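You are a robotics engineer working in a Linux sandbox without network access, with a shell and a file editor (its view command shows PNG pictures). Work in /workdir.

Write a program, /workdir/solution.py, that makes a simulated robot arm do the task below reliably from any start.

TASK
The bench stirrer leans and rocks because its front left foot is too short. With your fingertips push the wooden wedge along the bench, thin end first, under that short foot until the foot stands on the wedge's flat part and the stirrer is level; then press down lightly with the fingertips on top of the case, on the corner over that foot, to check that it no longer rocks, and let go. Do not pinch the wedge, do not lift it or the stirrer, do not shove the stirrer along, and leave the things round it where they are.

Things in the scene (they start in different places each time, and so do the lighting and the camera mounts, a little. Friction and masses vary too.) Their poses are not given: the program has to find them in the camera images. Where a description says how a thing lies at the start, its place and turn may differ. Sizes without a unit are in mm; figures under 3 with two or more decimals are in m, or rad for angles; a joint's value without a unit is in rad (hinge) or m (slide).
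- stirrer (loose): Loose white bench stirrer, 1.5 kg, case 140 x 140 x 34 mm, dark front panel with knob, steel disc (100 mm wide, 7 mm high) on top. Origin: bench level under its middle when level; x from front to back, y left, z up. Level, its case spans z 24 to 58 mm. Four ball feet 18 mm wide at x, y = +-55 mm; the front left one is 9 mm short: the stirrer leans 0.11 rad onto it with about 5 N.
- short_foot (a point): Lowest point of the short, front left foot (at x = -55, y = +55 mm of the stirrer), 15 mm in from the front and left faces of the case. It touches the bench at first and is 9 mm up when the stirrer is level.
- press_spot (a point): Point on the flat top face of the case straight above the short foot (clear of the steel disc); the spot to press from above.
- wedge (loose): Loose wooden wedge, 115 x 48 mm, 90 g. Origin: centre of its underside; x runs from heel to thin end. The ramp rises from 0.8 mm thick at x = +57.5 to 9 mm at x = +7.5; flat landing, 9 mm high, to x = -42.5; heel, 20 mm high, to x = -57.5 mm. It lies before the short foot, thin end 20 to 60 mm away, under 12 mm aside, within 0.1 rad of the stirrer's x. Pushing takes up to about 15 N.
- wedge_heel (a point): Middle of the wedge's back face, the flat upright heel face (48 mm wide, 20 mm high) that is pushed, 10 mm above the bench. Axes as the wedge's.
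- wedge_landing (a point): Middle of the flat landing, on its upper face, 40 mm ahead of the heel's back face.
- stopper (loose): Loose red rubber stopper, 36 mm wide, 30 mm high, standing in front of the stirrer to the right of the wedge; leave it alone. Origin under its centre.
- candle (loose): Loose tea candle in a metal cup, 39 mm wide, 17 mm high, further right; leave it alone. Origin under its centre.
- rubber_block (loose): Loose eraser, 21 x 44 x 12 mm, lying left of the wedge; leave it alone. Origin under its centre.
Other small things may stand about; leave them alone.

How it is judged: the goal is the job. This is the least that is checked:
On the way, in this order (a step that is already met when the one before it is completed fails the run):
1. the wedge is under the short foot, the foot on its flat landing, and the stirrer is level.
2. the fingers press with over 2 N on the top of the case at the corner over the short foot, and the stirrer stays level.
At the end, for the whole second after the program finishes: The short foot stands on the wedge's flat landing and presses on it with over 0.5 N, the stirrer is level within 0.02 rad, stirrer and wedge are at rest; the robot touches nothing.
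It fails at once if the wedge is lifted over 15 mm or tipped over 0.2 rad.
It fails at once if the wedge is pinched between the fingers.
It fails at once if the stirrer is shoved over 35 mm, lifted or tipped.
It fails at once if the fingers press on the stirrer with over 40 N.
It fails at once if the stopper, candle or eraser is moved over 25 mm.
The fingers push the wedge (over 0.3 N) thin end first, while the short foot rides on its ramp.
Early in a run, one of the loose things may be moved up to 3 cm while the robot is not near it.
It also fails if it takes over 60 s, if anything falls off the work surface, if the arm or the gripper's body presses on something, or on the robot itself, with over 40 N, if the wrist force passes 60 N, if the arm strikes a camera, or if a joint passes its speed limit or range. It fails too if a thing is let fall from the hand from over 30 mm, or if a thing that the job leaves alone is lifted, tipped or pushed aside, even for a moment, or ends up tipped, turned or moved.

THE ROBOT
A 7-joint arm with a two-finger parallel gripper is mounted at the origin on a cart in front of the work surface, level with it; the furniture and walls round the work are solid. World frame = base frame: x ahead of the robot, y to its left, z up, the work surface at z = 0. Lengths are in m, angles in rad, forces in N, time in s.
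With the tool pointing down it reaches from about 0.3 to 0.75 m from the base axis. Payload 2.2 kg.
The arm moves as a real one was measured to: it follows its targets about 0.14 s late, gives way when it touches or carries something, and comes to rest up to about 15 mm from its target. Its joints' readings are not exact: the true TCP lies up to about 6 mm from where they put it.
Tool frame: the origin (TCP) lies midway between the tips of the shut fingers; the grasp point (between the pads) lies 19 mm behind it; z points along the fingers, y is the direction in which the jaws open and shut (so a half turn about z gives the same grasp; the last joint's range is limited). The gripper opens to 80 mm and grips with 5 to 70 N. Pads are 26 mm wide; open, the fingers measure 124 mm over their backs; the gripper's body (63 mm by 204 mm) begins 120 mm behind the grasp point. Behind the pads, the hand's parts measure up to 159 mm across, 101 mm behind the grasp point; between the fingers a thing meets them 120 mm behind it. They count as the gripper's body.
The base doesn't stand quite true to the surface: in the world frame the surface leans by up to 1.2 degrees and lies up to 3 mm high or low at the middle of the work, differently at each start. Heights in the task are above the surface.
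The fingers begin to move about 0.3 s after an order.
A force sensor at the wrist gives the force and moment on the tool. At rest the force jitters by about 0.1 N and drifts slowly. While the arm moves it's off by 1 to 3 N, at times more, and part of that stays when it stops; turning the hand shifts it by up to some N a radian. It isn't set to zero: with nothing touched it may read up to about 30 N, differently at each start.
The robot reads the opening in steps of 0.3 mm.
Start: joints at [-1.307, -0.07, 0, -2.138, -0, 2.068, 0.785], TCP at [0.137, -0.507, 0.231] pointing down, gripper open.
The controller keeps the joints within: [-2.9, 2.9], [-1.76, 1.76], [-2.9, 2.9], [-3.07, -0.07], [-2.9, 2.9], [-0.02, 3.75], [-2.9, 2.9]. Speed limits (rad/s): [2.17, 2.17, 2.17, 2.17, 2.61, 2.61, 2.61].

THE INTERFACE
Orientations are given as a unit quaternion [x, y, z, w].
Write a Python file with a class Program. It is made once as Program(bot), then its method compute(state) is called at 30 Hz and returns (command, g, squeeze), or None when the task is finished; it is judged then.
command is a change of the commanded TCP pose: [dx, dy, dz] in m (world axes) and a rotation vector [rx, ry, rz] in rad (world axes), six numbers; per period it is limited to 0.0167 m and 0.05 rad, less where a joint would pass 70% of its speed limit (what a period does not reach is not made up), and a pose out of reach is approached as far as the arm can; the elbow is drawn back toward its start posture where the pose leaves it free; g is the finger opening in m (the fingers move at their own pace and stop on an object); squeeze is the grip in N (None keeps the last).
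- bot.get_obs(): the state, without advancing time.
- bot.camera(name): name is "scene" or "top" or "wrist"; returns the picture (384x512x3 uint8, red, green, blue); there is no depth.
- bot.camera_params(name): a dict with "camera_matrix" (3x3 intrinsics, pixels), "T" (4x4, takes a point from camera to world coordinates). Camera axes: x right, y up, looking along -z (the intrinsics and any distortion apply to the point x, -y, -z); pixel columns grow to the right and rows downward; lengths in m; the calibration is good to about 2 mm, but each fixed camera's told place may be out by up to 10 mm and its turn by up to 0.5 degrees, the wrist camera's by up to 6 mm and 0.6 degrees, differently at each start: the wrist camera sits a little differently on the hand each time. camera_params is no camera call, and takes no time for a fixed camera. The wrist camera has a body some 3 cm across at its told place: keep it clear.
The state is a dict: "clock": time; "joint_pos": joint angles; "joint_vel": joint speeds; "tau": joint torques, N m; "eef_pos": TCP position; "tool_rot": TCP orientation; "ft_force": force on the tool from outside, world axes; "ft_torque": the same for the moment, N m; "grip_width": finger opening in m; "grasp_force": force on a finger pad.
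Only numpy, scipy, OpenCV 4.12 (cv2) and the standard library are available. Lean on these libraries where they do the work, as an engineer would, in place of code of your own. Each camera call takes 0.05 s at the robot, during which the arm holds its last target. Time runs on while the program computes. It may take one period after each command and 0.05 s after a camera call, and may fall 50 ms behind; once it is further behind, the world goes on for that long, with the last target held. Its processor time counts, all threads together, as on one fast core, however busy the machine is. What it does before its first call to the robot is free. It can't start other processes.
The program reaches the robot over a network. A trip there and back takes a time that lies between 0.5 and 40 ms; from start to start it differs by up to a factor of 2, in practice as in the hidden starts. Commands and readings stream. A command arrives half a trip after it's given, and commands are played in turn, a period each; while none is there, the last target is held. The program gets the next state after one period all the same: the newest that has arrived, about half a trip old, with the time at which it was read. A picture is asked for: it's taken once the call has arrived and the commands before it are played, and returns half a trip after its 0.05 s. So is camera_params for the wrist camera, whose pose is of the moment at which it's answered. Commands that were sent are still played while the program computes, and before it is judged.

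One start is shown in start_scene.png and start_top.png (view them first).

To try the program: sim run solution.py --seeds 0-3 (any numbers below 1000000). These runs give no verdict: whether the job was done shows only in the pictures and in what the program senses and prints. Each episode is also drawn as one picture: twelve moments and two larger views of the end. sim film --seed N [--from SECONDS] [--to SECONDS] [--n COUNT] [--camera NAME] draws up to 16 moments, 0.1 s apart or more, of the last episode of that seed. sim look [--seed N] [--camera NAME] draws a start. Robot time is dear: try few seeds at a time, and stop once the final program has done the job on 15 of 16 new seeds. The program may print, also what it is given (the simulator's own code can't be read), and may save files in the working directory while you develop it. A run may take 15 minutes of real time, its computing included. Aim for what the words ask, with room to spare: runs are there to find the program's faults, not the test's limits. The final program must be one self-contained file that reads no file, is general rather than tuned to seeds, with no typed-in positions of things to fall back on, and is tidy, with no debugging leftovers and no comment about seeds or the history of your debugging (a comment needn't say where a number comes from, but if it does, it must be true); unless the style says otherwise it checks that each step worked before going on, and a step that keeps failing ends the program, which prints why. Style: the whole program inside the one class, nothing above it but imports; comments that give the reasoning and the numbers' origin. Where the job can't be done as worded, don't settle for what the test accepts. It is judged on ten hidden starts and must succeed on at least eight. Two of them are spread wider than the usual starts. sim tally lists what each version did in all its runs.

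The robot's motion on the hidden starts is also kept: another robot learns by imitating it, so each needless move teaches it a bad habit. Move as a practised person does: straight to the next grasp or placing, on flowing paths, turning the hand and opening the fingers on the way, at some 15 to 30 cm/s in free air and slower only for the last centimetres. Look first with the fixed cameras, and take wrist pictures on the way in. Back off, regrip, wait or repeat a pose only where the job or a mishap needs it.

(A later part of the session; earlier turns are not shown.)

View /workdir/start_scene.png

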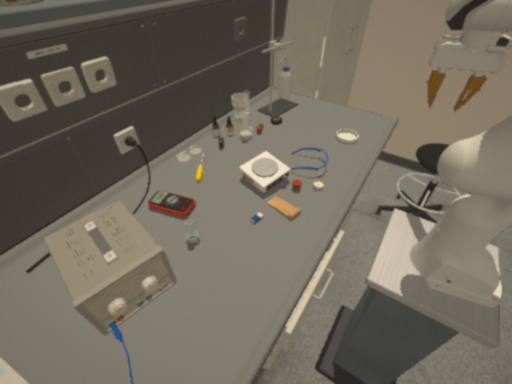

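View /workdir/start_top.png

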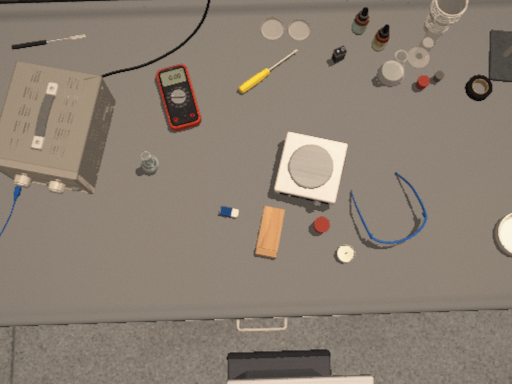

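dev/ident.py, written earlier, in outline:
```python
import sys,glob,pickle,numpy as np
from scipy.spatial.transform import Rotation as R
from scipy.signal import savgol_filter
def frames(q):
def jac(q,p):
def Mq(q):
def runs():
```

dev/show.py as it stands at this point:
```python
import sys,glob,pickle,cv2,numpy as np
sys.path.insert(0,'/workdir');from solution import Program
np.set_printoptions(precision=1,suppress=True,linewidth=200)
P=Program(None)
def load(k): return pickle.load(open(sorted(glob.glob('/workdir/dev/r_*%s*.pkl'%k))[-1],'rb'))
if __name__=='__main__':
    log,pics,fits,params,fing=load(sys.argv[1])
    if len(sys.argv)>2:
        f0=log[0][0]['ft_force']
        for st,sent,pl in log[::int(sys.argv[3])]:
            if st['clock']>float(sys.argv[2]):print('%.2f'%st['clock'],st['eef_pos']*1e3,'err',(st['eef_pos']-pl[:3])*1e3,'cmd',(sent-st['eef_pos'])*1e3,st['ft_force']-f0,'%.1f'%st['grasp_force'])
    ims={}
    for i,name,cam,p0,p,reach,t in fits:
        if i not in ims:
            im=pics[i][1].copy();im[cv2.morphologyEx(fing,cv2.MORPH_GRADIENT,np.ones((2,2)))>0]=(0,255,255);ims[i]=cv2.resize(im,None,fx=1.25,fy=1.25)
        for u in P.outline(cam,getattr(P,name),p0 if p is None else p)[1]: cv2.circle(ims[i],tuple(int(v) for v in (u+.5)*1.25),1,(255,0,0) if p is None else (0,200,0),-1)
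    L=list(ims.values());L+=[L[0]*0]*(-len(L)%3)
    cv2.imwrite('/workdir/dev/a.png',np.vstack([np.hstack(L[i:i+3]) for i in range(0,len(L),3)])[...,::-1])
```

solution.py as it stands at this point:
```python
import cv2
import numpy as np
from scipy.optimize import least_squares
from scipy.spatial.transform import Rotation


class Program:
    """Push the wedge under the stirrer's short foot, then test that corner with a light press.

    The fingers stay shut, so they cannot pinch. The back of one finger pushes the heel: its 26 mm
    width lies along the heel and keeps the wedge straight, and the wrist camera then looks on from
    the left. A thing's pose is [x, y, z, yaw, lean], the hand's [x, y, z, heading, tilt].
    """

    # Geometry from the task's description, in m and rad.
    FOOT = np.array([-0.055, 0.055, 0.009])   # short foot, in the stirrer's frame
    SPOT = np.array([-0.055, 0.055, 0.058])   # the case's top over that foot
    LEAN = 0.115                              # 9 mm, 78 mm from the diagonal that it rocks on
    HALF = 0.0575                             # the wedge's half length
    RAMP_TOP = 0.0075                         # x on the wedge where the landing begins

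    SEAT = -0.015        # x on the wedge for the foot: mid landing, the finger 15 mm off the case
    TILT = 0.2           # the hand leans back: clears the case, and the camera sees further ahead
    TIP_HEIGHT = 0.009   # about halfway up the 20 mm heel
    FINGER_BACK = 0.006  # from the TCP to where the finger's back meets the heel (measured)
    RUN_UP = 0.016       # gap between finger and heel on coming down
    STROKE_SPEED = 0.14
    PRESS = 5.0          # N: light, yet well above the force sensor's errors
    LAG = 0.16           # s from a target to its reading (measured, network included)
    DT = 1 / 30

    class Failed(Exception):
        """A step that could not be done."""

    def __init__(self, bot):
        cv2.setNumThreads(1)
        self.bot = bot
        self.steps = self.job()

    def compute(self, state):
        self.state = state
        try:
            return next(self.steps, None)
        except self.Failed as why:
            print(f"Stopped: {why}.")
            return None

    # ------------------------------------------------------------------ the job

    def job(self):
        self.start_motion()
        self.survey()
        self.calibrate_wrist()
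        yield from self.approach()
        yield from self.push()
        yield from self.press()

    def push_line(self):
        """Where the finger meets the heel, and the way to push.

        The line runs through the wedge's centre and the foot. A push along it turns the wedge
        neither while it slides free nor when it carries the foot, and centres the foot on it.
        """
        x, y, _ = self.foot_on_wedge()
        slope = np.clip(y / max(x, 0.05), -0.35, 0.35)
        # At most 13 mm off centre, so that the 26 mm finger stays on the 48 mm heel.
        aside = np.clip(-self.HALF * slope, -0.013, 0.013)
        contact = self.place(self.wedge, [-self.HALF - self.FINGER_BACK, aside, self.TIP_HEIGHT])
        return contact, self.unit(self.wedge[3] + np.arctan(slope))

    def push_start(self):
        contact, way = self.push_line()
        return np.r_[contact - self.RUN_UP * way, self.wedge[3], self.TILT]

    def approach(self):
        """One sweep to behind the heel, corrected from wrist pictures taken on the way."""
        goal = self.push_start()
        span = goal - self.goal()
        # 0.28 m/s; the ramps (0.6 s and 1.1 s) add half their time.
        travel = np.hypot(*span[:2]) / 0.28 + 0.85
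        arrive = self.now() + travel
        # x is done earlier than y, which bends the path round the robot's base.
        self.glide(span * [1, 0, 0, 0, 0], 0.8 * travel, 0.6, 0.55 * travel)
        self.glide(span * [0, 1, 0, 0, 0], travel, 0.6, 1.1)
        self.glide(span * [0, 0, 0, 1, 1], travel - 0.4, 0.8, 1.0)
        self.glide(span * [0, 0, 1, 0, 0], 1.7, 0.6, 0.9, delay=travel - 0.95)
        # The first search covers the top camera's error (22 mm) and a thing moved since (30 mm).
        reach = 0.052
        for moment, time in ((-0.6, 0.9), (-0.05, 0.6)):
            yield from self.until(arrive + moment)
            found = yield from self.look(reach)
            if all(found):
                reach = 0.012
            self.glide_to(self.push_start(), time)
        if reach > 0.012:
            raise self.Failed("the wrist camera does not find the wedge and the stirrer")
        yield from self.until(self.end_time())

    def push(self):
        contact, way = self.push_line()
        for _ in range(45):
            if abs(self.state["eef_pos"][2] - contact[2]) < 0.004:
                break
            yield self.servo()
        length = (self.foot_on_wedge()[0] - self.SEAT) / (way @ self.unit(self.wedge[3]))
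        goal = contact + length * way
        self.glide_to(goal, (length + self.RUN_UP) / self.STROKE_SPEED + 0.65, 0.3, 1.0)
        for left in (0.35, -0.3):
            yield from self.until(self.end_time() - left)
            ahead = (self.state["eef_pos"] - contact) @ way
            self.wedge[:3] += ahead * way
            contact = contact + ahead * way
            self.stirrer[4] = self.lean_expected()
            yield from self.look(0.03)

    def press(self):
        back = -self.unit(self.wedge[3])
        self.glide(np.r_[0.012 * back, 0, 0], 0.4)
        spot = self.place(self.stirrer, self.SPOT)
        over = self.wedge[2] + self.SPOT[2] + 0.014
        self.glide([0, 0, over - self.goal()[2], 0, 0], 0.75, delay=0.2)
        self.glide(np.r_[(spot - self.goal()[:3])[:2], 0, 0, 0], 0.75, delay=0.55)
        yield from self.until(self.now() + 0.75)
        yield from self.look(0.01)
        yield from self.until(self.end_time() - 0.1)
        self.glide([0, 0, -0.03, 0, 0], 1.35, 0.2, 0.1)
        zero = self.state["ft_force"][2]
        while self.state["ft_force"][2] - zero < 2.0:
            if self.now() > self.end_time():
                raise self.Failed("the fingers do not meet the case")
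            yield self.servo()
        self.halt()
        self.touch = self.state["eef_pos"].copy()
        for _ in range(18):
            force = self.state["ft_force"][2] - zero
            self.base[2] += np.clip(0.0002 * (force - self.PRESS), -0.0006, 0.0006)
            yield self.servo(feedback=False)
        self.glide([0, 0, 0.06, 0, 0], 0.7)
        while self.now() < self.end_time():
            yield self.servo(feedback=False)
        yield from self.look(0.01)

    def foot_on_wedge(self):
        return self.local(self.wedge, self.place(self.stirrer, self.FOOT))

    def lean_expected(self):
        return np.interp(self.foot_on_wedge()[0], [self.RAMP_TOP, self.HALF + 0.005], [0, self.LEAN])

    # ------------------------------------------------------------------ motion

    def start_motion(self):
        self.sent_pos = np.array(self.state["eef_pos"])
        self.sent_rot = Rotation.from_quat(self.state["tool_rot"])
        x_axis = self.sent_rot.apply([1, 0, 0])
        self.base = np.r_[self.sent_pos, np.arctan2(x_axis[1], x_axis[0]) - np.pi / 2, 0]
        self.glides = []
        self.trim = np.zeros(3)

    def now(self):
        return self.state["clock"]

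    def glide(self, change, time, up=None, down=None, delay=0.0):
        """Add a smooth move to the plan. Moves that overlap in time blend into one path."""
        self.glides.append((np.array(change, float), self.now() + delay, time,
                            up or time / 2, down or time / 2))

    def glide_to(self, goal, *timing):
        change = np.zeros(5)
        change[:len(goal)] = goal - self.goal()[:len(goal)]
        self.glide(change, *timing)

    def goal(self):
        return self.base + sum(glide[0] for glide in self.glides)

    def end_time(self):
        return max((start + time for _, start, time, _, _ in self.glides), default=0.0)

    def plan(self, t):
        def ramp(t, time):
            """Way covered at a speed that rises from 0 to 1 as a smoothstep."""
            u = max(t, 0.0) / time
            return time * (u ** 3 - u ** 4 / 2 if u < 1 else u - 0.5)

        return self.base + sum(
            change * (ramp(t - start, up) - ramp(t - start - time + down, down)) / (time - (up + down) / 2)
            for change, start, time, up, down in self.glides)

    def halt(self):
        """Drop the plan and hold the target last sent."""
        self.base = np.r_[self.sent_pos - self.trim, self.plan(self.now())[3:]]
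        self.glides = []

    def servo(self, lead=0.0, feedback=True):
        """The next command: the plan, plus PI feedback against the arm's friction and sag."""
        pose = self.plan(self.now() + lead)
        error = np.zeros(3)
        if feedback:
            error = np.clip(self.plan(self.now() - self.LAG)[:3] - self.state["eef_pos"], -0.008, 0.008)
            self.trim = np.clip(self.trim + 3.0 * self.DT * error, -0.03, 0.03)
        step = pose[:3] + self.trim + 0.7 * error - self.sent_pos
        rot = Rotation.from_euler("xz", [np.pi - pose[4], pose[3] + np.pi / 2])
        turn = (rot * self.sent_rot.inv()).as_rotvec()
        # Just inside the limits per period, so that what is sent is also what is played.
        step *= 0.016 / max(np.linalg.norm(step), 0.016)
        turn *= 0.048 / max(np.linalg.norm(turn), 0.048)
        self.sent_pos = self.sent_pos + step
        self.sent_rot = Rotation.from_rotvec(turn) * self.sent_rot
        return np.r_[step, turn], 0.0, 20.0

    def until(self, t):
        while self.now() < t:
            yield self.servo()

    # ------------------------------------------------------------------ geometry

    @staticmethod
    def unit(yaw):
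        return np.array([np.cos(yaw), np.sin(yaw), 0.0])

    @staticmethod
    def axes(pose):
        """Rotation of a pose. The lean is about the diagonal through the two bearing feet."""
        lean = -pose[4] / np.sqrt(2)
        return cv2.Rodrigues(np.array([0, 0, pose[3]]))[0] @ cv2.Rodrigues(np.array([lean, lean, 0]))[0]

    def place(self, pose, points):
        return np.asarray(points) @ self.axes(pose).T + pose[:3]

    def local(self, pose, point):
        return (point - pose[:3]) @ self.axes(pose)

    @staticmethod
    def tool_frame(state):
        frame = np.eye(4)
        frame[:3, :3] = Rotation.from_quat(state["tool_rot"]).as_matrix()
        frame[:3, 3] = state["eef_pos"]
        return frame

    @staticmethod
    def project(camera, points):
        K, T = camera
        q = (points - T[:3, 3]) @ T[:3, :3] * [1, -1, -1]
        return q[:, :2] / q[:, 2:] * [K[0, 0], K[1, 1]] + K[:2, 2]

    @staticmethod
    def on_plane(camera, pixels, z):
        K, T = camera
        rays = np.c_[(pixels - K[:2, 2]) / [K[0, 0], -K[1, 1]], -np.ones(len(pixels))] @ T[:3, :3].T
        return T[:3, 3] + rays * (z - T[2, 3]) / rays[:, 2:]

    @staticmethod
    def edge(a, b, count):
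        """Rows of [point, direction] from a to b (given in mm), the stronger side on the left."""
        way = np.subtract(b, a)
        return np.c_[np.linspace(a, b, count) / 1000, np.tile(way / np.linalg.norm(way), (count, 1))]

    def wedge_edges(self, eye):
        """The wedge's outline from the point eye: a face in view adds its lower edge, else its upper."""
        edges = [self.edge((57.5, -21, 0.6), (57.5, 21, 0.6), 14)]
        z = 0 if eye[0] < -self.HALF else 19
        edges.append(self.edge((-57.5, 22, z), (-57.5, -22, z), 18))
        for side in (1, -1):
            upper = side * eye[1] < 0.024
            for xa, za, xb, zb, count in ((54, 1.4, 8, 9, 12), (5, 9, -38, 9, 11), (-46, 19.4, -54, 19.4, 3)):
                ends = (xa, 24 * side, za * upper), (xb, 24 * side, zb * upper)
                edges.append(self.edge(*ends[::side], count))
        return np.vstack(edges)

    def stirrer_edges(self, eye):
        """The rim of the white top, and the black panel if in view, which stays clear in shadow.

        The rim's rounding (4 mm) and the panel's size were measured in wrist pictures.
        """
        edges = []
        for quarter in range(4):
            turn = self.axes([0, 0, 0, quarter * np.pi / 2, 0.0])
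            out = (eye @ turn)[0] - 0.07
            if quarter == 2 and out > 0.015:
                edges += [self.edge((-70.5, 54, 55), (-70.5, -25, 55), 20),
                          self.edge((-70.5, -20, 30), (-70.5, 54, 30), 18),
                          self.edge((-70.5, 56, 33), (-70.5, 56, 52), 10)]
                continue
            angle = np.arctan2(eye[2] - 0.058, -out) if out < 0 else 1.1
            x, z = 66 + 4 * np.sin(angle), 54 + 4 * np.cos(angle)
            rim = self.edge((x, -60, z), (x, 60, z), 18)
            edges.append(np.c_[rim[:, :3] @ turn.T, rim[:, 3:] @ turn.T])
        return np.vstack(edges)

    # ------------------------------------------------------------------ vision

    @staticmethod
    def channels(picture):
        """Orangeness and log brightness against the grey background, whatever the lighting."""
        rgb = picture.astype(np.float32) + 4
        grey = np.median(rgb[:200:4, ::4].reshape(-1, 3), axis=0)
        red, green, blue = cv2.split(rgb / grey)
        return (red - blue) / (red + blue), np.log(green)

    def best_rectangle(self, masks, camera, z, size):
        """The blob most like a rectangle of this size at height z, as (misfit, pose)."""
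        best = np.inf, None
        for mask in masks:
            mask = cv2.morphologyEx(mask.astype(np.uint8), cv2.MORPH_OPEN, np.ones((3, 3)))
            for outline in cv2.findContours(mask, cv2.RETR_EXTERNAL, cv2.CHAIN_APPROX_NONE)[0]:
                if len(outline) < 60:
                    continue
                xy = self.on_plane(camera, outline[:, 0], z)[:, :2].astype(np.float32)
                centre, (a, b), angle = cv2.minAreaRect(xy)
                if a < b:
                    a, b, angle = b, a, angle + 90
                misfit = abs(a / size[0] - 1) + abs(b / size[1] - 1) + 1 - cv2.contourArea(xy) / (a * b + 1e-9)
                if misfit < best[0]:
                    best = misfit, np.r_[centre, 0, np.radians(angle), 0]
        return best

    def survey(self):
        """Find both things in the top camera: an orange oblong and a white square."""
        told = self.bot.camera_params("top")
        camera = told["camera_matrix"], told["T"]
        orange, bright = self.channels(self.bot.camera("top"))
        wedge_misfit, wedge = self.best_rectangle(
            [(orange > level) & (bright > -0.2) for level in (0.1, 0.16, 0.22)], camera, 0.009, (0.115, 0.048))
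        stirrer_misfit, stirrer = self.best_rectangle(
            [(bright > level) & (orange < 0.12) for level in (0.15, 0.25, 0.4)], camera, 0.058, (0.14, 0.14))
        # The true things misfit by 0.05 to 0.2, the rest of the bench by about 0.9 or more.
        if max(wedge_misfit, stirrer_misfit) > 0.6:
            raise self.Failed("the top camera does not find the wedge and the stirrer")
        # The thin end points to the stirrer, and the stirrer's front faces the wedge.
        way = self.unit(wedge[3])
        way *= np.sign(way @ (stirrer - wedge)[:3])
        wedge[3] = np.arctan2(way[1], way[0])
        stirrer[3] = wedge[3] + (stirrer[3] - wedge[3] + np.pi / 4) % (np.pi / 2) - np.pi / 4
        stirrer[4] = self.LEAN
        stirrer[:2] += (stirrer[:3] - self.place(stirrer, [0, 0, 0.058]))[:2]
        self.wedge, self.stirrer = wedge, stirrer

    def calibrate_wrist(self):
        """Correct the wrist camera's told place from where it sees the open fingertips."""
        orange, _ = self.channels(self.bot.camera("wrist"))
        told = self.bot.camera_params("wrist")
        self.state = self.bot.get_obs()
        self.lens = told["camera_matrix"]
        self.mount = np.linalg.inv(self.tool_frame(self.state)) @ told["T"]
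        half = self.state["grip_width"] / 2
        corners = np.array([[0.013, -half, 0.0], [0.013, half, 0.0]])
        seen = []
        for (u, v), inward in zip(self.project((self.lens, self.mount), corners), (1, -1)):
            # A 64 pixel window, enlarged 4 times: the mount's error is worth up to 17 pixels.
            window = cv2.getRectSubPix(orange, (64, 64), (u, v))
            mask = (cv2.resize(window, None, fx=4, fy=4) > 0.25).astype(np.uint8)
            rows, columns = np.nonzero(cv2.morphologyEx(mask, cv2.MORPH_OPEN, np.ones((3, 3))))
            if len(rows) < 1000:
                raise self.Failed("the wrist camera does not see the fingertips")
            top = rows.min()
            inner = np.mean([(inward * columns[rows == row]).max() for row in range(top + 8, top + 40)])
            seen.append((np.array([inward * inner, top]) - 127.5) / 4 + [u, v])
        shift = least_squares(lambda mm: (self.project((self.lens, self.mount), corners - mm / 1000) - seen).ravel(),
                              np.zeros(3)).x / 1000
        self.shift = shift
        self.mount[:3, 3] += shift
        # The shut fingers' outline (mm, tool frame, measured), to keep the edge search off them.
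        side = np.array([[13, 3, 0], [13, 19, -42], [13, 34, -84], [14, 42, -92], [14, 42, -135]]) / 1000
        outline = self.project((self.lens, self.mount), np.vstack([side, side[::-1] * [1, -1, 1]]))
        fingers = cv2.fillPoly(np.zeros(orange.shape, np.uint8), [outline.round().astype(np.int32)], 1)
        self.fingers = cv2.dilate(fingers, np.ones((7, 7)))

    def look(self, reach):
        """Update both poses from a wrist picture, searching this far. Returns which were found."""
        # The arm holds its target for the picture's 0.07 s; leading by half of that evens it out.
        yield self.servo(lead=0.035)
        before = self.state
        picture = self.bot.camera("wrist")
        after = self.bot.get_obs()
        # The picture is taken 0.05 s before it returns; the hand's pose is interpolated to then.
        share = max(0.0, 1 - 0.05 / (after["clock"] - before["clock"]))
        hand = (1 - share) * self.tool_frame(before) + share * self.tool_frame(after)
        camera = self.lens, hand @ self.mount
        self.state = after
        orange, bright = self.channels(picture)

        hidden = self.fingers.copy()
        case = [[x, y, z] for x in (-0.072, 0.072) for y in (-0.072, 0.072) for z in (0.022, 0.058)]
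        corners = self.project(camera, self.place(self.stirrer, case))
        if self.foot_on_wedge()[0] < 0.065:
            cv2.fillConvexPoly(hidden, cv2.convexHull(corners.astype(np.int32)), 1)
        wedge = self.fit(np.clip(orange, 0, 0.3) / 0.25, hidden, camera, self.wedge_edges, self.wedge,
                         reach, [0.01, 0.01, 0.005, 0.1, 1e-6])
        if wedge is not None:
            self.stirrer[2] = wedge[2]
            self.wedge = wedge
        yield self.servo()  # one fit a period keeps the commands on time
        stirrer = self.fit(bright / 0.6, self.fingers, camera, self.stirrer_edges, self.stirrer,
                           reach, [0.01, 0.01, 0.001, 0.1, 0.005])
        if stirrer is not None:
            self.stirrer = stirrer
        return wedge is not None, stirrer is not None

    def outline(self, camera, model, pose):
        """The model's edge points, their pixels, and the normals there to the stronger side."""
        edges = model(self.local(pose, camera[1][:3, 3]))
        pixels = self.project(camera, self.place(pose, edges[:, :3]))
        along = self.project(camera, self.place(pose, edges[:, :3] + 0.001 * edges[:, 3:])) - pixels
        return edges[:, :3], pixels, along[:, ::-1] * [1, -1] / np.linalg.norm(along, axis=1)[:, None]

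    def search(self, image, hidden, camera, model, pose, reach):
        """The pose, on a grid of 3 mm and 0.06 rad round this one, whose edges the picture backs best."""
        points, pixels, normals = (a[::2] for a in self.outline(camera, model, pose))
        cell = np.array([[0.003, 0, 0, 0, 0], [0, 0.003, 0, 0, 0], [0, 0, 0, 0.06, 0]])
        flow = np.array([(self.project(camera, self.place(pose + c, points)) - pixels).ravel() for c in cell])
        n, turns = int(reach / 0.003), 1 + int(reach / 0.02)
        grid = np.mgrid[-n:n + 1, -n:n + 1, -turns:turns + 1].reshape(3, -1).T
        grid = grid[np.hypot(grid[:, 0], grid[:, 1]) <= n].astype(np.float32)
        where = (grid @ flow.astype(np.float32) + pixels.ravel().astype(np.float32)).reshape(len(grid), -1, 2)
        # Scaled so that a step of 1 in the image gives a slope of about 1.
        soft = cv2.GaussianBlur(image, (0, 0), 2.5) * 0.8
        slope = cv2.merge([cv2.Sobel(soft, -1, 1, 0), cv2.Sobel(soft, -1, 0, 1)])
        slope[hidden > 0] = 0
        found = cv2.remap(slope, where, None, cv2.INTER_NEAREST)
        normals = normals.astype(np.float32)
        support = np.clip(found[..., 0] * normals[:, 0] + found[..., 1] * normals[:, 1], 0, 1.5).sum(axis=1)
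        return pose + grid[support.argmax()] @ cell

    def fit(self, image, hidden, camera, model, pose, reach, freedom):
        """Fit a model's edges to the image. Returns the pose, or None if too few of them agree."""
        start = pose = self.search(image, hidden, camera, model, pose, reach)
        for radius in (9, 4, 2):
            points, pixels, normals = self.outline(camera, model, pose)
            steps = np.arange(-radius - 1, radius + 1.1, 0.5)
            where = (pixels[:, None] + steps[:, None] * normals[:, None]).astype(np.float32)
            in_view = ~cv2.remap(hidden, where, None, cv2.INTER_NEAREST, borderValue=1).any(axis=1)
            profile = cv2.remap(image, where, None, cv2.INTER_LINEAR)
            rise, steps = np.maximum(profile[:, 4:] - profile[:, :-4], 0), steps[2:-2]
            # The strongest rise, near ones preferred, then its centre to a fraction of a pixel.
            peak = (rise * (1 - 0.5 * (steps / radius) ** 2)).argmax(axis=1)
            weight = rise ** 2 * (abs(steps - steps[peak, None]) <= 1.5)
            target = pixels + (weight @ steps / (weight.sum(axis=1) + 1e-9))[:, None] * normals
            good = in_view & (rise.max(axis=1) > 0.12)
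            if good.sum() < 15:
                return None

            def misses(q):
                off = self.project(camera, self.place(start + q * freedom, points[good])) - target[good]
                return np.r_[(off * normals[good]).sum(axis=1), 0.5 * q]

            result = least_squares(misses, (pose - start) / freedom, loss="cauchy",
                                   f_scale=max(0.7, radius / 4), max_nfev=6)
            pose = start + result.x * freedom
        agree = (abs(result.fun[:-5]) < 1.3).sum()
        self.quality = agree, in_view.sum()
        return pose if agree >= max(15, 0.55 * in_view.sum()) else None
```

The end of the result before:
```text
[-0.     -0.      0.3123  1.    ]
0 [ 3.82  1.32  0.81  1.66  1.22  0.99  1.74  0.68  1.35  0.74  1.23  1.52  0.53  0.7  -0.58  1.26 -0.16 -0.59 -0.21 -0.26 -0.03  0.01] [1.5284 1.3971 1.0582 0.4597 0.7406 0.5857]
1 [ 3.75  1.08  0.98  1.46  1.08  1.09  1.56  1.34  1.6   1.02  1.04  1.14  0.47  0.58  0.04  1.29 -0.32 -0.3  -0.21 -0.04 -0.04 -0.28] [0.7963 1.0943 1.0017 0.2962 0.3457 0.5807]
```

```bash
cd /workdir; python3 - <<'E'
import sys;sys.path.insert(0,'dev')
from show import *
log,pics,fits,params,fing=load('')
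i,name,cam,*_=fits[0]
o,_=P.channels(pics[i][1]);m=(o>.38).astype(np.uint8);m[:215]=0;m[:260,275:]=0
hand=None
K=cam[0];mount=np.linalg.inv(P.tool_frame(log[0][0]))@params['wrist']['T'];mount[:3,3]+=[.0031,-.0012,.0027]
for v in (223,230,245,260,280,300,310,315,325,340,360,383):
    xs=np.nonzero(m[v])[0];r=[]
    for u in (xs.min(),xs.max()):
        d=mount[:3,:3]@[(u-K[0,2])/K[0,0],-(v-K[1,2])/K[0,0],-1];r.append((mount[:3,3]+d*(.013-mount[0,3])/d[0])*1e3)
    print(v,*r)
E
python3 - <<'E'
import re
s=open('/workdir/solution.py').read()
a=s.index('    def servo(');b=s.index('    def until(')
s=s[:a]+'''    def give(self, velocity, acceleration):
        """How far the target must lead for the arm to move at this twist and its rate of change.

        The arm acts as springs and dampers on its joints and flange, with dry friction. The
        numbers are fitted to recorded moves (to about 1 mm). Left uncorrected, a brisk forward
        stroke raises the fingertips by a centimetre, nearly over the heel.
        """
        # The arm's Denavit-Hartenberg table: a, d and the twist in quarter turns.
        links = ((0, 0.333, 0), (0, 0, -1), (0, 0.316, 1), (0.0825, 0, 1),
                 (-0.0825, 0.384, -1), (0, 0, 1), (0.088, 0.107, 1))
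        point, frame, points, axes = np.zeros(3), np.eye(3), [], []
        for (a, d, twist), angle in zip(links, self.state["joint_pos"]):
            point = point + a * frame[:, 0]
            frame = frame @ Rotation.from_euler("XZ", [twist * np.pi / 2, angle]).as_matrix()
            point = point + d * frame[:, 2]
            points.append(point)
            axes.append(frame[:, 2])
        tcp, flange, elbow = (np.c_[np.cross(axes, p - points), axes].T
                              for p in (self.state["eef_pos"], points[6], points[3]))
        elbow[:, 3:] = 0
        mass = 4.5 * flange[:3].T @ flange[:3] + 6.0 * elbow[:3].T @ elbow[:3] + 0.1 * np.eye(7)
        spring = np.diag([43, 32, 54, 27, 38, 27, 11]) + flange.T * np.repeat([390, 22], 3) @ flange
        damper = np.diag([4.3, 6.5, 5.4, 5.4, 3.2, 2.2, 1.1]) + flange.T * np.repeat([40, 3.1], 3) @ flange
        friction = np.array([1.3, 1.6, 1.0, 1.0, 1.1, 0.5, 0.6])
        inverse = np.linalg.pinv(tcp)
        speeds = inverse @ velocity
        torque = mass @ inverse @ acceleration + damper @ speeds + friction * np.tanh(speeds / 0.02)
        return tcp @ np.linalg.solve(spring, torque)

    def servo(self, lead=0.0, feedback=True):
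        """The next command: the plan, led by the arm's give, plus PI feedback on what is left."""
        h = 0.05
        before, pose, after = (self.plan(self.now() + self.DELAY + lead + t) for t in (-h, 0, h))
        # From rates of the pose to a twist: the tilt turns about the horizontal across the heading.
        twist = np.zeros((6, 5))
        twist[:3, :3], twist[5, 3], twist[3:, 4] = np.eye(3), 1, self.unit(pose[3] - np.pi / 2)
        give = self.give(twist @ (after - before) / (2 * h), twist @ (after - 2 * pose + before) / h ** 2)
        error = np.zeros(3)
        if feedback:
            error = np.clip(self.plan(self.now())[:3] - self.state["eef_pos"], -0.008, 0.008)
            self.trim = np.clip(self.trim + 2.5 * self.DT * error, -0.03, 0.03)
        step = pose[:3] + give[:3] + self.trim + 0.7 * error - self.sent_pos
        rot = Rotation.from_rotvec(give[3:]) * Rotation.from_euler("xz", [np.pi - pose[4], pose[3] + np.pi / 2])
        turn = (rot * self.sent_rot.inv()).as_rotvec()
        # Just inside the limits per period, so that what is sent is also what is played.
        step *= 0.016 / max(np.linalg.norm(step), 0.016)
        turn *= 0.048 / max(np.linalg.norm(turn), 0.048)
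        self.sent_pos = self.sent_pos + step
        self.sent_rot = Rotation.from_rotvec(turn) * self.sent_rot
        return np.r_[step, turn], 0.0, 20.0

'''+s[b:]
s=s.replace('''    LAG = 0.16           # s from a target to its reading (measured, network included)
''','''    DELAY = 0.055        # s from a reading until the command given on it acts (measured)
''')
s=s.replace('''        self.glides.append((np.array(change, float), self.now() + delay, time,
                            up or time / 2, down or time / 2))''','''        start = self.now() + self.DELAY + delay
        self.glides.append((np.array(change, float), start, time, up or time / 2, down or time / 2))''')
open('/workdir/solution.py','w').write(s)
E
sed -i 's/s.plan(st\[.clock.\]-s.LAG)/s.plan(st["clock"]),s.sent_rot.as_quat()/' dev/run.py; sed -i 's/for st,sent,pl in/for st,sent,pl,*_ in/' dev/show.py
python3 - <<'E'
import sys;sys.path.insert(0,'/workdir/dev')
from ident import *
q=np.array([.3,.3,0,-2.1,0,2.4,-.5]);F=frames(q);pf=(F[-1]@[0,0,.107,1])[:3];fl=jac(q,pf);el=jac(q,F[3][:3,3]);el[:,3:]=0
print(Mq(q).round(2));print((4.5*fl[:3].T@fl[:3]+6*el[:3].T@el[:3]+.1*np.eye(7)).round(2))
E
```

```text
223 [13.  -1.4 -1.2] [13.   1.9 -1.2]
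230 [ 13.   -7.2 -10.8] [ 13.    7.6 -10.8]
245 [ 13.  -16.4 -28.6] [ 13.   13.7 -28.6]
260 [ 13.  -22.5 -43.3] [ 13.   23.9 -43.3]
280 [ 13.  -28.  -59.3] [ 13.   29.6 -59.3]
300 [ 13.  -31.6 -72.4] [ 13.   33.3 -72.4]
310 [ 13.  -33.6 -78. ] [ 13.   37.6 -78. ]
315 [ 13.  -38.  -80.7] [ 13.   40.4 -80.7]
325 [ 13.  -38.3 -85.6] [ 13.   39.8 -85.6]
340 [ 13.  -35.6 -92.3] [ 13.   37.7 -92.3]
360 [  13.   -36.6 -100.1] [  13.    38.8 -100.1]
383 [  13.   -37.8 -107.8] [  13.    39.9 -107.8]
[[ 1.91 -0.01  1.6  -0.01 -0.04 -0.   -0.01]
 [-0.01  2.33 -0.02 -1.11 -0.02 -0.19 -0.  ]
 [ 1.6  -0.02  1.59 -0.01 -0.03 -0.   -0.01]
 [-0.01 -1.11 -0.01  1.23  0.03  0.21  0.  ]
 [-0.04 -0.02 -0.03  0.03  0.13  0.    0.01]
 [-0.   -0.19 -0.    0.21  0.    0.17  0.  ]
 [-0.01 -0.   -0.01  0.    0.01  0.    0.11]]
[[ 1.79  0.    1.58  0.    0.02  0.   -0.  ]
 [ 0.    2.27  0.   -1.15  0.   -0.26  0.  ]
 [ 1.58  0.    1.61  0.    0.02  0.   -0.  ]
 [ 0.   -1.15  0.    1.35 -0.    0.32 -0.  ]
 [ 0.02  0.    0.02 -0.    0.1  -0.   -0.  ]
 [ 0.   -0.26  0.    0.32 -0.    0.19 -0.  ]
 [-0.    0.   -0.   -0.   -0.   -0.    0.1 ]]
```

```bash
cd /workdir; python3 - <<'E'
s=open('/workdir/solution.py').read()
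a=s.index('    def approach(');b=s.index('    def foot_on_wedge(')
s=s[:a]+'''    def approach(self):
        """One sweep to behind the heel, corrected from wrist pictures taken on the way."""
        span = self.push_start() - self.goal()
        # 0.27 m/s; the ramps (0.6 s and 1.1 s) add half their time.
        travel = np.hypot(*span[:2]) / 0.27 + 0.85
        arrive = self.now() + travel
        # x is done earlier than y, which bends the path round the robot's base.
        self.glide(span * [1, 0, 0, 0, 0], 0.8 * travel, 0.6, 0.55 * travel)
        self.glide(span * [0, 1, 0, 0, 0], travel, 0.6, 1.1)
        self.glide(span * [0, 0, 0, 1, 1], travel - 0.4, 0.8, 1.0)
        self.glide(span * [0, 0, 1, 0, 0], 1.9, 0.7, 1.0, delay=travel - 1.0)
        # The first search covers the top camera's error (22 mm) and a thing moved since (30 mm).
        reach = 0.052
        for moment, time in ((-0.7, 1.0), (-0.05, 0.7)):
            yield from self.until(arrive + moment)
            found = yield from self.look(reach)
            if all(found):
                reach = 0.012
            self.glide_to(self.push_start(), time)
        if reach > 0.012:
            raise self.Failed("the wrist camera does not find the wedge and the stirrer")

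    def push(self):
        """Push until the camera shows the foot on the landing.

        The wedge's 0.8 mm lip catches the ball foot, and pushed slowly it drags the stirrer round.
        A brisk stroke slips the lip under the foot before the 1.5 kg get moving. It eases off up
        the ramp, which does not drag.
        """
        contact, way = self.push_line()
        yield from self.until(self.end_time() - 0.25)
        deadline = self.now() + 2.0
        while abs(self.state["eef_pos"][2] - contact[2]) > 0.005:
            if self.now() > deadline:
                raise self.Failed("the fingertips do not get down to the heel")
            yield self.servo()
        unloaded, stood = self.trim.copy(), self.stirrer[:2].copy()
        run_up = self.RUN_UP
        for attempt in range(4):
            length = (self.foot_on_wedge()[0] - self.SEAT) / (way @ self.unit(self.wedge[3]))
            if run_up:
                time = max((length + run_up) / self.STROKE_SPEED + 0.6, 1.2)
                self.glide_to(contact + length * way, time, 0.4, 0.8)
            else:
                self.glide_to(contact + length * way, 0.4 + length / 0.08)
            yield from self.until(self.end_time() - 0.1)
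            # The wedge has gone along with the finger.
            self.wedge[:2] += (self.state["eef_pos"] - contact)[:2]
            self.stirrer[4] = self.lean_expected()
            found = yield from self.look(0.03)
            contact, run_up = np.r_[self.state["eef_pos"][:2], self.wedge[2] + self.TIP_HEIGHT], 0
            if all(found) and self.foot_on_wedge()[0] < -0.005:
                break
        else:
            raise self.Failed("the foot does not get on to the landing")
        self.glide(np.r_[-0.010 * way, 0, 0], 0.45)
        yield from self.unload(unloaded)

    def press(self):
        """Arc up on to the corner over the foot, press, feel whether it gives, and let go."""
        spot = self.place(self.stirrer, self.SPOT)
        over = self.wedge[2] + self.SPOT[2] + 0.014
        self.glide([0, 0, over - self.goal()[2], 0, 0], 0.8)
        self.glide(np.r_[(spot - self.goal()[:3])[:2], 0, 0, 0], 0.85, delay=0.35)
        self.glide([0, 0, -0.03, 0, 0], 1.4, 0.3, 0.1, delay=0.9)
        yield from self.until(self.now() + 1.25)
        zero, unloaded = self.state["ft_force"][2], self.trim.copy()
        while self.state["ft_force"][2] - zero < 2.0:
            if self.now() > self.end_time():
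                raise self.Failed("the fingers do not meet the case")
            yield self.servo()
        self.halt()
        self.touch = self.state["eef_pos"].copy()
        for _ in range(18):
            force = self.state["ft_force"][2] - zero
            self.trim[2] += np.clip(0.0003 * (force - self.PRESS), -0.001, 0.001)
            yield self.servo(feedback=False)
        self.glide([0, 0, 0.05, 0, 0], 0.8)
        yield from self.unload(unloaded)
        yield from self.until(self.end_time())

'''+s[b:]
a=s.index('    def halt(');b=s.index('    def give(')
s=s[:a]+'''    def halt(self):
        """Drop the plan and stay here, keeping the target last sent."""
        self.base = np.r_[self.state["eef_pos"], self.plan(self.now())[3:]]
        self.trim = self.sent_pos - self.base[:3]
        self.glides = []

    def unload(self, trim):
        """Ease the feedback's trim back to what it was before the fingers met a load."""
        for _ in range(6):
            self.trim += 0.3 * (trim - self.trim)
            yield self.servo(feedback=False)

'''+s[b:]
s=s.replace("SEAT = -0.015 ","SEAT = -0.0175").replace("RUN_UP = 0.016","RUN_UP = 0.025").replace("STROKE_SPEED = 0.14","STROKE_SPEED = 0.2")
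s=s.replace("[[13, 3, 0], [13, 19, -42], [13, 34, -84], [14, 42, -92], [14, 42, -135]]","[[13, 2, 0], [13, 23, -43], [13, 33, -74], [13, 39, -79], [13, 39, -120]]")
open('/workdir/solution.py','w').write(s)
E
cat > dev/fake.py <<'E'
import sys;sys.path[:0]=['/workdir/dev','/workdir']
from ident import *
from solution import Program
np.set_printoptions(precision=1,suppress=True,linewidth=200)
Kq=1.08*np.diag([40,30,50,25,35,25,10.]);Dq=1.08*np.diag([4,6,5,5,3,2,1.]);fr=np.array([1.34,1.6,1.02,1.04,1.14,.47,.58]);bias=np.array([0,1.29,-.3,-.3,-.2,0,0])
q0=np.array([-1.307,-.0708,0,-2.1384,0,2.0679,.785]);Ro=R.from_matrix(frames(q0)[-1][:3,:3]).inv()*R.from_quat([.794,-.608,0,0])
def fk(q): T=frames(q)[-1];return (T@[0,0,.3123,1])[:3],R.from_matrix(T[:3,:3])*Ro
class Arm:
    def __init__(s): s.q=q0.copy();s.v=q0*0;s.t=0;s.qd=q0.copy();s.p,s.r=fk(q0);s.h=[(0,q0.copy())];s.f=np.zeros(3);s.top=None
    def obs(s): p,r=fk(s.q);return dict(clock=s.t,joint_pos=s.q.copy(),eef_pos=p,tool_rot=r.as_quat(),ft_force=s.f.copy())
    def cmd(s,c):
        s.p=s.p+c[:3];s.r=R.from_rotvec(c[3:])*s.r;s.h.append((s.t+1e-6,s.qd.copy()))
        for _ in range(3):
            p,r=fk(s.qd);s.qd=s.qd+np.linalg.pinv(jac(s.qd,p))@np.r_[s.p-p,(s.r*r.inv()).as_rotvec()]
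        s.h.append((s.t+1/30,s.qd.copy()));s.run(1/30)
    def run(s,T):
        p=fk(s.q)[0];J=jac(s.q,p);j=jac(s.q,(frames(s.q)[-1]@[0,0,.107,1])[:3]);M=Mq(s.q);K=Kq+j.T*np.repeat([390,22],3)@j;C=Dq+j.T*np.repeat([40,3.1],3)@j
        n=int(T/.002);dt=T/n;q1=s.q.copy();h=s.h[-12:]
        for _ in range(n):
            qd=np.array([np.interp(s.t-.0375,[a for a,b in h],[b[k] for a,b in h]) for k in range(7)])
            if s.top: s.f[2]=max(0,(s.top-(p+J[:3]@(s.q-q1))[2])*2e4)
            s.v=np.linalg.solve(M+dt*C+dt*np.diag(fr/np.sqrt(s.v**2+.002**2)),M@s.v+dt*(K@(qd-s.q)+bias+J[:3].T@s.f));s.q=s.q+dt*s.v;s.t+=dt
class P(Program):
    def survey(s):
        s.wedge=np.array([*W,0]);s.stirrer=np.r_[s.place(s.wedge,[.09+.055,-.055+OFF,0]),W[3],.115]
    def calibrate_wrist(s):pass
    def look(s,reach):
        yield s.servo(lead=.035)
        A.run(.075);s.state=A.obs();yield s.servo();print('look',s.foot_on_wedge()*1e3);return True,True
    def press(s):
        print('press');g=super().press()
        for c in g:
            if s.state['eef_pos'][2]>.062:A.top=.058
            yield c
W=[float(x) for x in sys.argv[1].split(',')];OFF=float(sys.argv[3]) if len(sys.argv)>3 else 0;A=Arm();p=P(None);k=0;last=None;qs=[]
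while 1:
    st=A.obs();c=p.compute(st)
    if c is None:break
    A.cmd(c[0]);k+=1;qs.append(A.q)
    if k%3==0 and st['clock']>float(sys.argv[2]):print('%.2f'%st['clock'],p.local(np.array([*W,0]),st['eef_pos'])*1e3,'err',(st['eef_pos']-p.plan(st['clock'])[:3])*1e3,'v %.0f'%(1e3*np.linalg.norm(jac(A.q,st['eef_pos'])[:3]@A.v)),c[0][:3]*1e3,A.f[2].round(1))
print(np.min(qs,0),np.max(qs,0))
E
OMP_NUM_THREADS=1 python3 dev/fake.py .45,.2,0,.25 0
```

```text
0.07 [-478.3 -607.3  231.2] err [-0.   0.  -0.1] v 2 [0.9 5.  1. ] 0.0
0.17 [-478.1 -607.   230.9] err [-0.5 -0.6 -0.3] v 28 [2.1 4.3 0.3] 0.0
0.27 [-475.5 -604.3  229.8] err [-1.3 -2.  -1.5] v 97 [2.9 6.7 0.5] 0.0
0.37 [-467.2 -596.8  229.1] err [-1.1 -3.  -2.2] v 182 [3.7 8.3 0.2] 0.0
0.47 [-453.  -583.4  229.7] err [-0.1 -3.2 -1.6] v 255 [ 4.2  8.6 -0.3] 0.0
0.57 [-434.5 -564.7  231.2] err [ 0.5 -2.6 -0.1] v 297 [ 4.5  7.7 -0.7] 0.0
0.67 [-414.1 -543.   232.3] err [ 0.4 -1.6  1. ] v 300 [ 5.4  8.4 -0.3] 0.0
0.77 [-393.8 -520.9  232.3] err [-0.1 -0.9  1. ] v 297 [ 5.9  8.7 -0. ] 0.0
0.87 [-373.5 -499.4  231.5] err [-0.4 -0.6  0.2] v 295 [5.1 8.5 0.1] 0.0
0.97 [-353.  -478.2  231. ] err [-0.5 -0.6 -0.3] v 295 [4.6 8.4 0.1] 0.0
1.07 [-332.4 -457.   230.9] err [-0.3 -0.6 -0.3] v 299 [ 4.4  8.4 -0. ] 0.0
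1.17 [-311.7 -435.6  231.2] err [ 0.2 -0.3 -0.1] v 296 [ 4.1  8.2 -0.1] 0.0
1.27 [-291.7 -413.8  231.4] err [0.2 0.1 0.2] v 290 [ 4.   8.2 -0.1] 0.0
1.37 [-272.9 -391.9  231.5] err [-0.1  0.3  0.2] v 284 [ 3.9  8.2 -0.1] 0.0
1.47 [-254.7 -370.3  231.4] err [-0.2  0.2  0.1] v 280 [ 3.5  8.4 -0. ] 0.0
1.57 [-237.1 -348.5  231.2] err [-0.  -0.  -0.1] v 278 [3.  8.4 0. ] 0.0
1.67 [-220.3 -326.4  231. ] err [ 0.2 -0.1 -0.3] v 275 [2.7 8.4 0. ] 0.0
1.77 [-204.7 -303.9  230.9] err [ 0.4 -0.  -0.3] v 271 [ 2.3  8.4 -0. ] 0.0
1.87 [-190.2 -281.1  231. ] err [ 0.4  0.  -0.3] v 267 [ 2.   8.4 -0. ] 0.0
1.97 [-176.9 -258.1  231.1] err [ 0.4 -0.  -0.2] v 263 [ 1.6  8.5 -0. ] 0.0
2.07 [-164.7 -234.8  231.1] err [ 0.4 -0.1 -0.2] v 261 [1.2 8.4 0. ] 0.0
2.17 [-153.5 -211.3  231. ] err [ 0.5 -0.1 -0.2] v 260 [1.  8.4 0. ] 0.0
2.27 [-143.3 -187.4  231. ] err [ 0.5 -0.1 -0.3] v 257 [ 0.7  8.6 -0. ] 0.0
2.37 [-134.2 -163.5  231. ] err [ 0.5 -0.2 -0.3] v 254 [ 2.7  9.2 -1.6] 0.0
2.47 [-126.2 -139.4  231.5] err [ 0.2 -0.6  0.2] v 251 [1.7 8.9 1.2] 0.0
2.57 [-119.1 -115.5  231.4] err [-0.1 -1.2  0.2] v 243 [ 0.   7.9 -0.9] 0.0
2.67 [-112.   -92.4  230.6] err [ 0.3 -1.5 -0.4] v 236 [-0.4  6.8 -2.3] 0.0
2.77 [-105.3  -70.2  228.5] err [ 1.  -0.7 -0.2] v 221 [-2.   5.2 -5.6] 0.0
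2.87 [-99.9 -49.8 222.9] err [ 1.2  0.6 -0. ] v 192 [ -1.    6.6 -12.6] 0.0
look [89.6  0.4  0. ]
3.04 [-93.1 -22.1 203.3] err [0.9 2.4 1. ] v 186 [-0.4  2.3 -7.4] 0.0
3.14 [-90.2 -12.3 187.1] err [1.4 2.  2.3] v 214 [-0.4  1.3 -7.4] 0.0
3.24 [-88.4  -5.3 166.6] err [1.3 2.  2. ] v 229 [ 1.1 -1.7 -6.8] 0.0
3.34 [-88.   -1.3 144.2] err [0.7 1.7 0.8] v 222 [ 0.3 -0.4 -7. ] 0.0
3.44 [-88.4   0.8 122.3] err [-0.2  1.6  0. ] v 214 [ 0.5 -0.7 -6.8] 0.0
look [89.6  0.4  0. ]
3.62 [-88.5  -1.4  85.2] err [ 0.2 -1.  -0.6] v 184 [-0.4  1.  -5.2] 0.0
3.72 [-88.6  -1.8  67. ] err [ 0.2 -1.4  0.3] v 171 [-0.4  0.3 -4.6] 0.0
3.82 [-88.1  -1.   50.1] err [ 0.6 -0.6  0.3] v 156 [-0.1  0.2 -3. ] 0.0
3.92 [-88.3   0.2  35. ] err [ 0.   0.5 -0.8] v 127 [ 1.3  1.  -1.3] 0.0
4.02 [-89.3   1.4  23.1] err [-1.2  1.5 -1.8] v 91 [ 0.8 -0.1 -0.7] 0.0
4.12 [-90.7   2.1  14.9] err [-2.7  1.9 -2.2] v 50 [ 0.5 -0.4 -0.3] 0.0
4.22 [-90.6   2.5  10.4] err [-2.7  2.2 -1.8] v 23 [ 1.3 -3.1 -0.4] 0.0
4.32 [-89.4   2.6   8.8] err [-1.6  2.6 -1. ] v 22 [ 1.9  0.6 -1.4] 0.0
4.42 [-87.1   1.7   8.4] err [-0.6  1.9 -0.6] v 50 [ 5.1  2.8 -1.1] 0.0
4.52 [-81.    2.    8.2] err [-1.8  1.9 -0.8] v 116 [5.7 5.5 0.4] 0.0
4.62 [-68.2   2.9   8. ] err [-3.5  2.4 -1. ] v 185 [6.9 0.3 0.4] 0.0
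4.72 [-49.    3.5   8.4] err [-3.6  2.8 -0.6] v 214 [ 6.7  0.9 -0.1] 0.0
4.82 [-27.6   2.    8.8] err [-1.9  1.6 -0.2] v 209 [5.2 1.  0. ] 0.0
4.92 [-7.3 -0.   8.8] err [-0.1 -0.  -0.2] v 180 [4.1 0.8 0.2] 0.0
5.02 [10.  -0.9  8.1] err [ 0.6 -0.8 -0.9] v 142 [3.1 0.1 0.3] 0.0
5.12 [23.6 -0.6  7.7] err [ 0.5 -0.6 -1.3] v 108 [1.7 0.2 0.4] 0.0
5.22 [33.8 -0.4  7.7] err [ 0.6 -0.4 -1.3] v 74 [0.5 0.1 0.3] 0.0
5.32 [40.5 -0.3  8.1] err [ 1.1 -0.3 -0.9] v 41 [-0.2  0.1  0.2] 0.0
5.42 [44.  -0.4  8.6] err [ 1.5 -0.3 -0.4] v 14 [-0.7 -0.4  1. ] 0.0
5.52 [45.  -0.4  8.8] err [ 1.5 -0.3 -0.2] v 0 [-0.1 -0.   0.1] 0.0
look [-18.4   0.2   9. ]
5.69 [44.9 -0.4  8.8] err [ 1.4 -0.3 -0.2] v 2 [-3.7 -1.4  2. ] 0.0
5.79 [44.3 -0.3  8.5] err [ 1.6 -0.1 -0.5] v 30 [-1.8 -0.2 -0. ] 0.0
press
5.89 [41.   0.6  7.7] err [ 1.6  0.8 -1.3] v 49 [ 0.9 -1.4  3.1] 0.0
5.99 [36.5  1.3  8.3] err [ 0.9  1.4 -1.9] v 52 [ 0.6 -0.6  4.8] 0.0
6.09 [34.3  2.1 13.7] err [ 0.1  2.1 -2.1] v 109 [-0.5 -0.8  5.5] 0.0
6.19 [34.5  2.4 25.6] err [ 0.3  2.4 -1.6] v 158 [0.3 0.5 3.7] 0.0
6.29 [35.   1.4 41.6] err [ 0.8  1.5 -0.8] v 160 [8.2 4.8 2.7] 0.0
6.39 [36.2  0.1 56.7] err [ 0.  -0.  -0.2] v 118 [4.4 2.6 0.2] 0.0
6.49 [40.7 -0.2 66.8] err [-1.9 -0.8 -0.1] v 106 [ 6.4  1.2 -0.8] 0.0
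6.59 [50.2  0.7 72.3] err [-3.4 -0.3  0.9] v 140 [ 4.4 -0.1  1.3] 0.0
6.69 [64.3  2.4 73.9] err [-2.9  1.7  1.9] v 145 [ 1.9 -0.7  0.1] 0.0
6.79 [78.1  1.6 73.2] err [-0.7  1.4  1.2] v 105 [ 0.  -0.2 -0.3] 0.0
6.89 [87.1 -0.4 70.9] err [ 1.  -0.2 -0.8] v 54 [-0.3  0.4 -0.4] 0.0
6.99 [90.7 -1.3 68.2] err [ 1.4 -0.9 -2.1] v 23 [-0.7 -0.2 -0.8] 0.0
7.09 [91.  -0.7 66.2] err [ 1.1 -0.4 -1.7] v 16 [-0.  -0.2 -0.9] 0.0
7.19 [91.3  0.4 65.3] err [ 1.2  0.7 -0.2] v 12 [-0.1 -0.3 -1.2] 0.0
7.29 [91.6  0.7 64.1] err [1.4 1.1 1.1] v 21 [-0.2 -0.1 -1.2] 0.0
7.39 [91.9  0.3 61.8] err [1.7 0.7 1.4] v 31 [-0.2  0.1 -0.9] 0.0
7.49 [91.9 -0.3 58.7] err [1.9 0.2 0.8] v 27 [-0.1  0.1 -0.7] 6.6
7.59 [93.9 -0.1 58. ] err [1.8 0.7 0.4] v 7 [ 0.  0. -1.] 4.2
7.69 [93.9  0.2 57.8] err [1.7 1.  0.2] v 5 [ 0.   0.  -0.1] 4.6
7.79 [93.9  0.7 57.8] err [1.6 1.5 0.2] v 3 [ 0.   0.  -0.1] 4.6
7.89 [93.9  1.  57.8] err [1.6 1.8 0.1] v 2 [ 0.   0.  -0.1] 4.8
7.99 [94.   1.1 57.8] err [1.6 1.9 0.1] v 1 [ 0.  0. -0.] 4.9
8.09 [94.   1.2 57.8] err [1.7 2.  0.1] v 1 [ 0.  0. -0.] 5.0
8.19 [94.1  1.2 57.8] err [1.7 2.1 0.1] v 3 [-1.4 -2.5  6.5] 3.8
8.29 [94.2  1.1 58. ] err [ 1.9  1.9 -0.5] v 19 [-0.3 -0.6  4.1] 0.0
8.39 [93.2  0.2 60.3] err [ 1.   0.9 -2.7] v 75 [-0.   0.   4.8] 0.0
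8.49 [92.6 -0.4 68.9] err [ 0.7  0.1 -3.2] v 130 [0.4 0.7 3.6] 0.0
8.59 [92.3 -1.4 82.2] err [ 0.6 -0.9 -1.9] v 137 [0.4 1.  1.6] 0.0
8.69 [91.7 -1.7 95.3] err [ 0.1 -1.4 -0.3] v 103 [0.1 0.5 0.2] 0.0
8.79 [ 91.4  -0.8 104.6] err [-0.5 -0.6  1. ] v 49 [-0.3 -0.1 -0.4] 0.0
8.89 [ 91.3   0.3 108.4] err [-0.8  0.5  1.3] v 4 [ 1.7  0.8 -1.5] 0.0
[-1.3 -0.8 -0.  -2.9 -0.6  2.1 -0.8] [ 0.1  0.3  0.6 -2.1  0.3  3.1  0.8]
```

```bash
cd /workdir; sim run dev/run.py --seeds 0-3
```

```text
seed 0: ran (10.75 s)
  peaks (forces smoothed over 0.04 s; joint_speed as a share of its limit): {'wrist_N': 6.48, 'joint_speed': 0.26}
  printed:
    _1799219645_569238.pkl top [ 563.4  205.5    0.  -268.3    0. ] [ 679.8  105.5    0.  -281.2  115. ] foot [84.  -9.4  0. ]
    3.51 w [ 557.8  205.2    2.7 -246.7] s [ 674.   106.1   -1.8 -292.7  103.5] foot [84.1 -9.8 -3.6] tcp [-75.2 -16.3 208.8]  84/84 16ms 102/102 19ms
    4.15 w [ 560.8  202.1    2.9 -247.2] s [ 674.9  104.3    2.4 -297.7  107.6] foot [82.1 -8.8  0.1] tcp [-89.4  13.4  81.8]  77/77 12ms 53/53 12ms
    6.12 w [ 656.4  168.2    2.  -215.7] s [ 681.5  100.     2.  -365.6   -3.5] foot [-7.   1.3  9.3] tcp [-63.    6.1   8.8]  34/34 12ms 22/23 14ms
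    shift [ 3.1 -1.2  2.7]
    touch [ 1.2 -0.3  0.7] over wedge 59.0
seed 1: ran (11.16 s)
  peaks (forces smoothed over 0.04 s; joint_speed as a share of its limit): {'wrist_N': 9.59, 'joint_speed': 0.4}
  printed:
    _1799219645_406061.pkl top [438.5 217.3   0.  243.9   0. ] [606.9 206.9   0.  279.6 115. ] foot [103.6   2.6   0. ]
    3.18 w [445.8 206.2   1.  250.2] s [612.  197.7  -3.3 270.6  72.5] foot [102.5   4.8  -1. ] tcp [-99.6 -18.8 211.4]  84/84 18ms 80/80 25ms
    3.83 w [448.5 204.4  -1.4 251.5] s [611.2 197.8  -1.8 283.   75.6] foot [99.   6.6  2.7] tcp [-91.2   2.5  87.1]  84/84 16ms 56/56 10ms
    5.88 w [562.7 238.6  -3.4 246.5] s [621.9 193.8  -3.  182.5 -30.7] foot [-4.7  0.3 11.7] tcp [-63.3  -0.7   8.6]  33/33 14ms 25/26 12ms
    6.57 w [571.9 241.2  -3.3 250.8] s [623.7 192.   -3.1 175.5  -3. ] foot [-12.7  -1.6   9.4] tcp [-62.3  -0.5   8.6]  36/36 16ms 18/22 12ms
    shift [2.3 4.2 2.2]
    touch [ 1.5 -0.   1.8] over wedge 60.2
seed 2: ran (10.43 s)
  peaks (forces smoothed over 0.04 s; joint_speed as a share of its limit): {'wrist_N': 9.23, 'joint_speed': 0.31}
  printed:
    _1799219645_716506.pkl top [ 595.3   63.8    0.  -348.2    0. ] [ 726.1  -29.3    0.  -233.3  115. ] foot [93.3  5.8  0. ]
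    3.10 w [ 590.3   58.6    0.3 -345.6] s [ 719.6  -36.9   -5.3 -255.8  117.6] foot [93.9  4.2 -5.8] tcp [-75.2 -24.8 212.6]  84/84 20ms 101/102 27ms
    3.75 w [ 590.9   57.3   -1.2 -347.4] s [ 721.6  -41.8   -7.  -274.3  138.1] foot [97.4  2.5 -7.6] tcp [-87.9  -0.7  83.9]  84/84 12ms 58/58 11ms
    5.77 w [ 698.9   18.5   -1.2 -317.8] s [ 722.6  -40.4   -1.4 -353.7   -1.5] foot [-12.    8.4   8.9] tcp [-62.1   2.4   8.3]  31/31 16ms 26/26 14ms
    shift [ 3.8 -1.   0.7]
    touch [ 0.7 -0.4 -0.1] over wedge 57.9
seed 3: ran (10.08 s)
  peaks (forces smoothed over 0.04 s; joint_speed as a share of its limit): {'wrist_N': 11.06, 'joint_speed': 0.41}
  printed:
    _1799219645_852548.pkl top [478.1  15.    0.  -22.8   0. ] [649.3 -31.    0.   64.6 115. ] foot [112.2   8.2   0. ]
    2.61 w [477.6  21.5  -1.2 -32.7] s [649.2 -27.8  -6.7  30.3 119.3] foot [114.4   8.1  -5.8] tcp [-86.7 -43.1 213.3]  84/84 25ms 77/77 19ms
    3.25 w [479.   22.4  -2.4 -28.4] s [650.9 -26.6  -5.3  30.  130.4] foot [114.8   7.9  -4.1] tcp [-89.3  -7.2  87.6]  84/84 12ms 51/51 15ms
    5.39 w [609.6  25.   -1.3 -28.7] s [655.5 -23.7  -1.3  17.9   0.1] foot [-10.2   5.    9. ] tcp [-62.   -2.    7.2]  33/33 15ms 18/25 15ms
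    shift [-0.7  0.2  4.3]
    touch [ 1.   0.4 -0.9] over wedge 57.1
seed 0 drawn, picture: /workdir/pics/film_9_0.png
seed 1 drawn, picture: /workdir/pics/film_9_1.png
seed 2 drawn, picture: /workdir/pics/film_9_2.png
seed 3 drawn, picture: /workdir/pics/film_9_3.png
4 run
```

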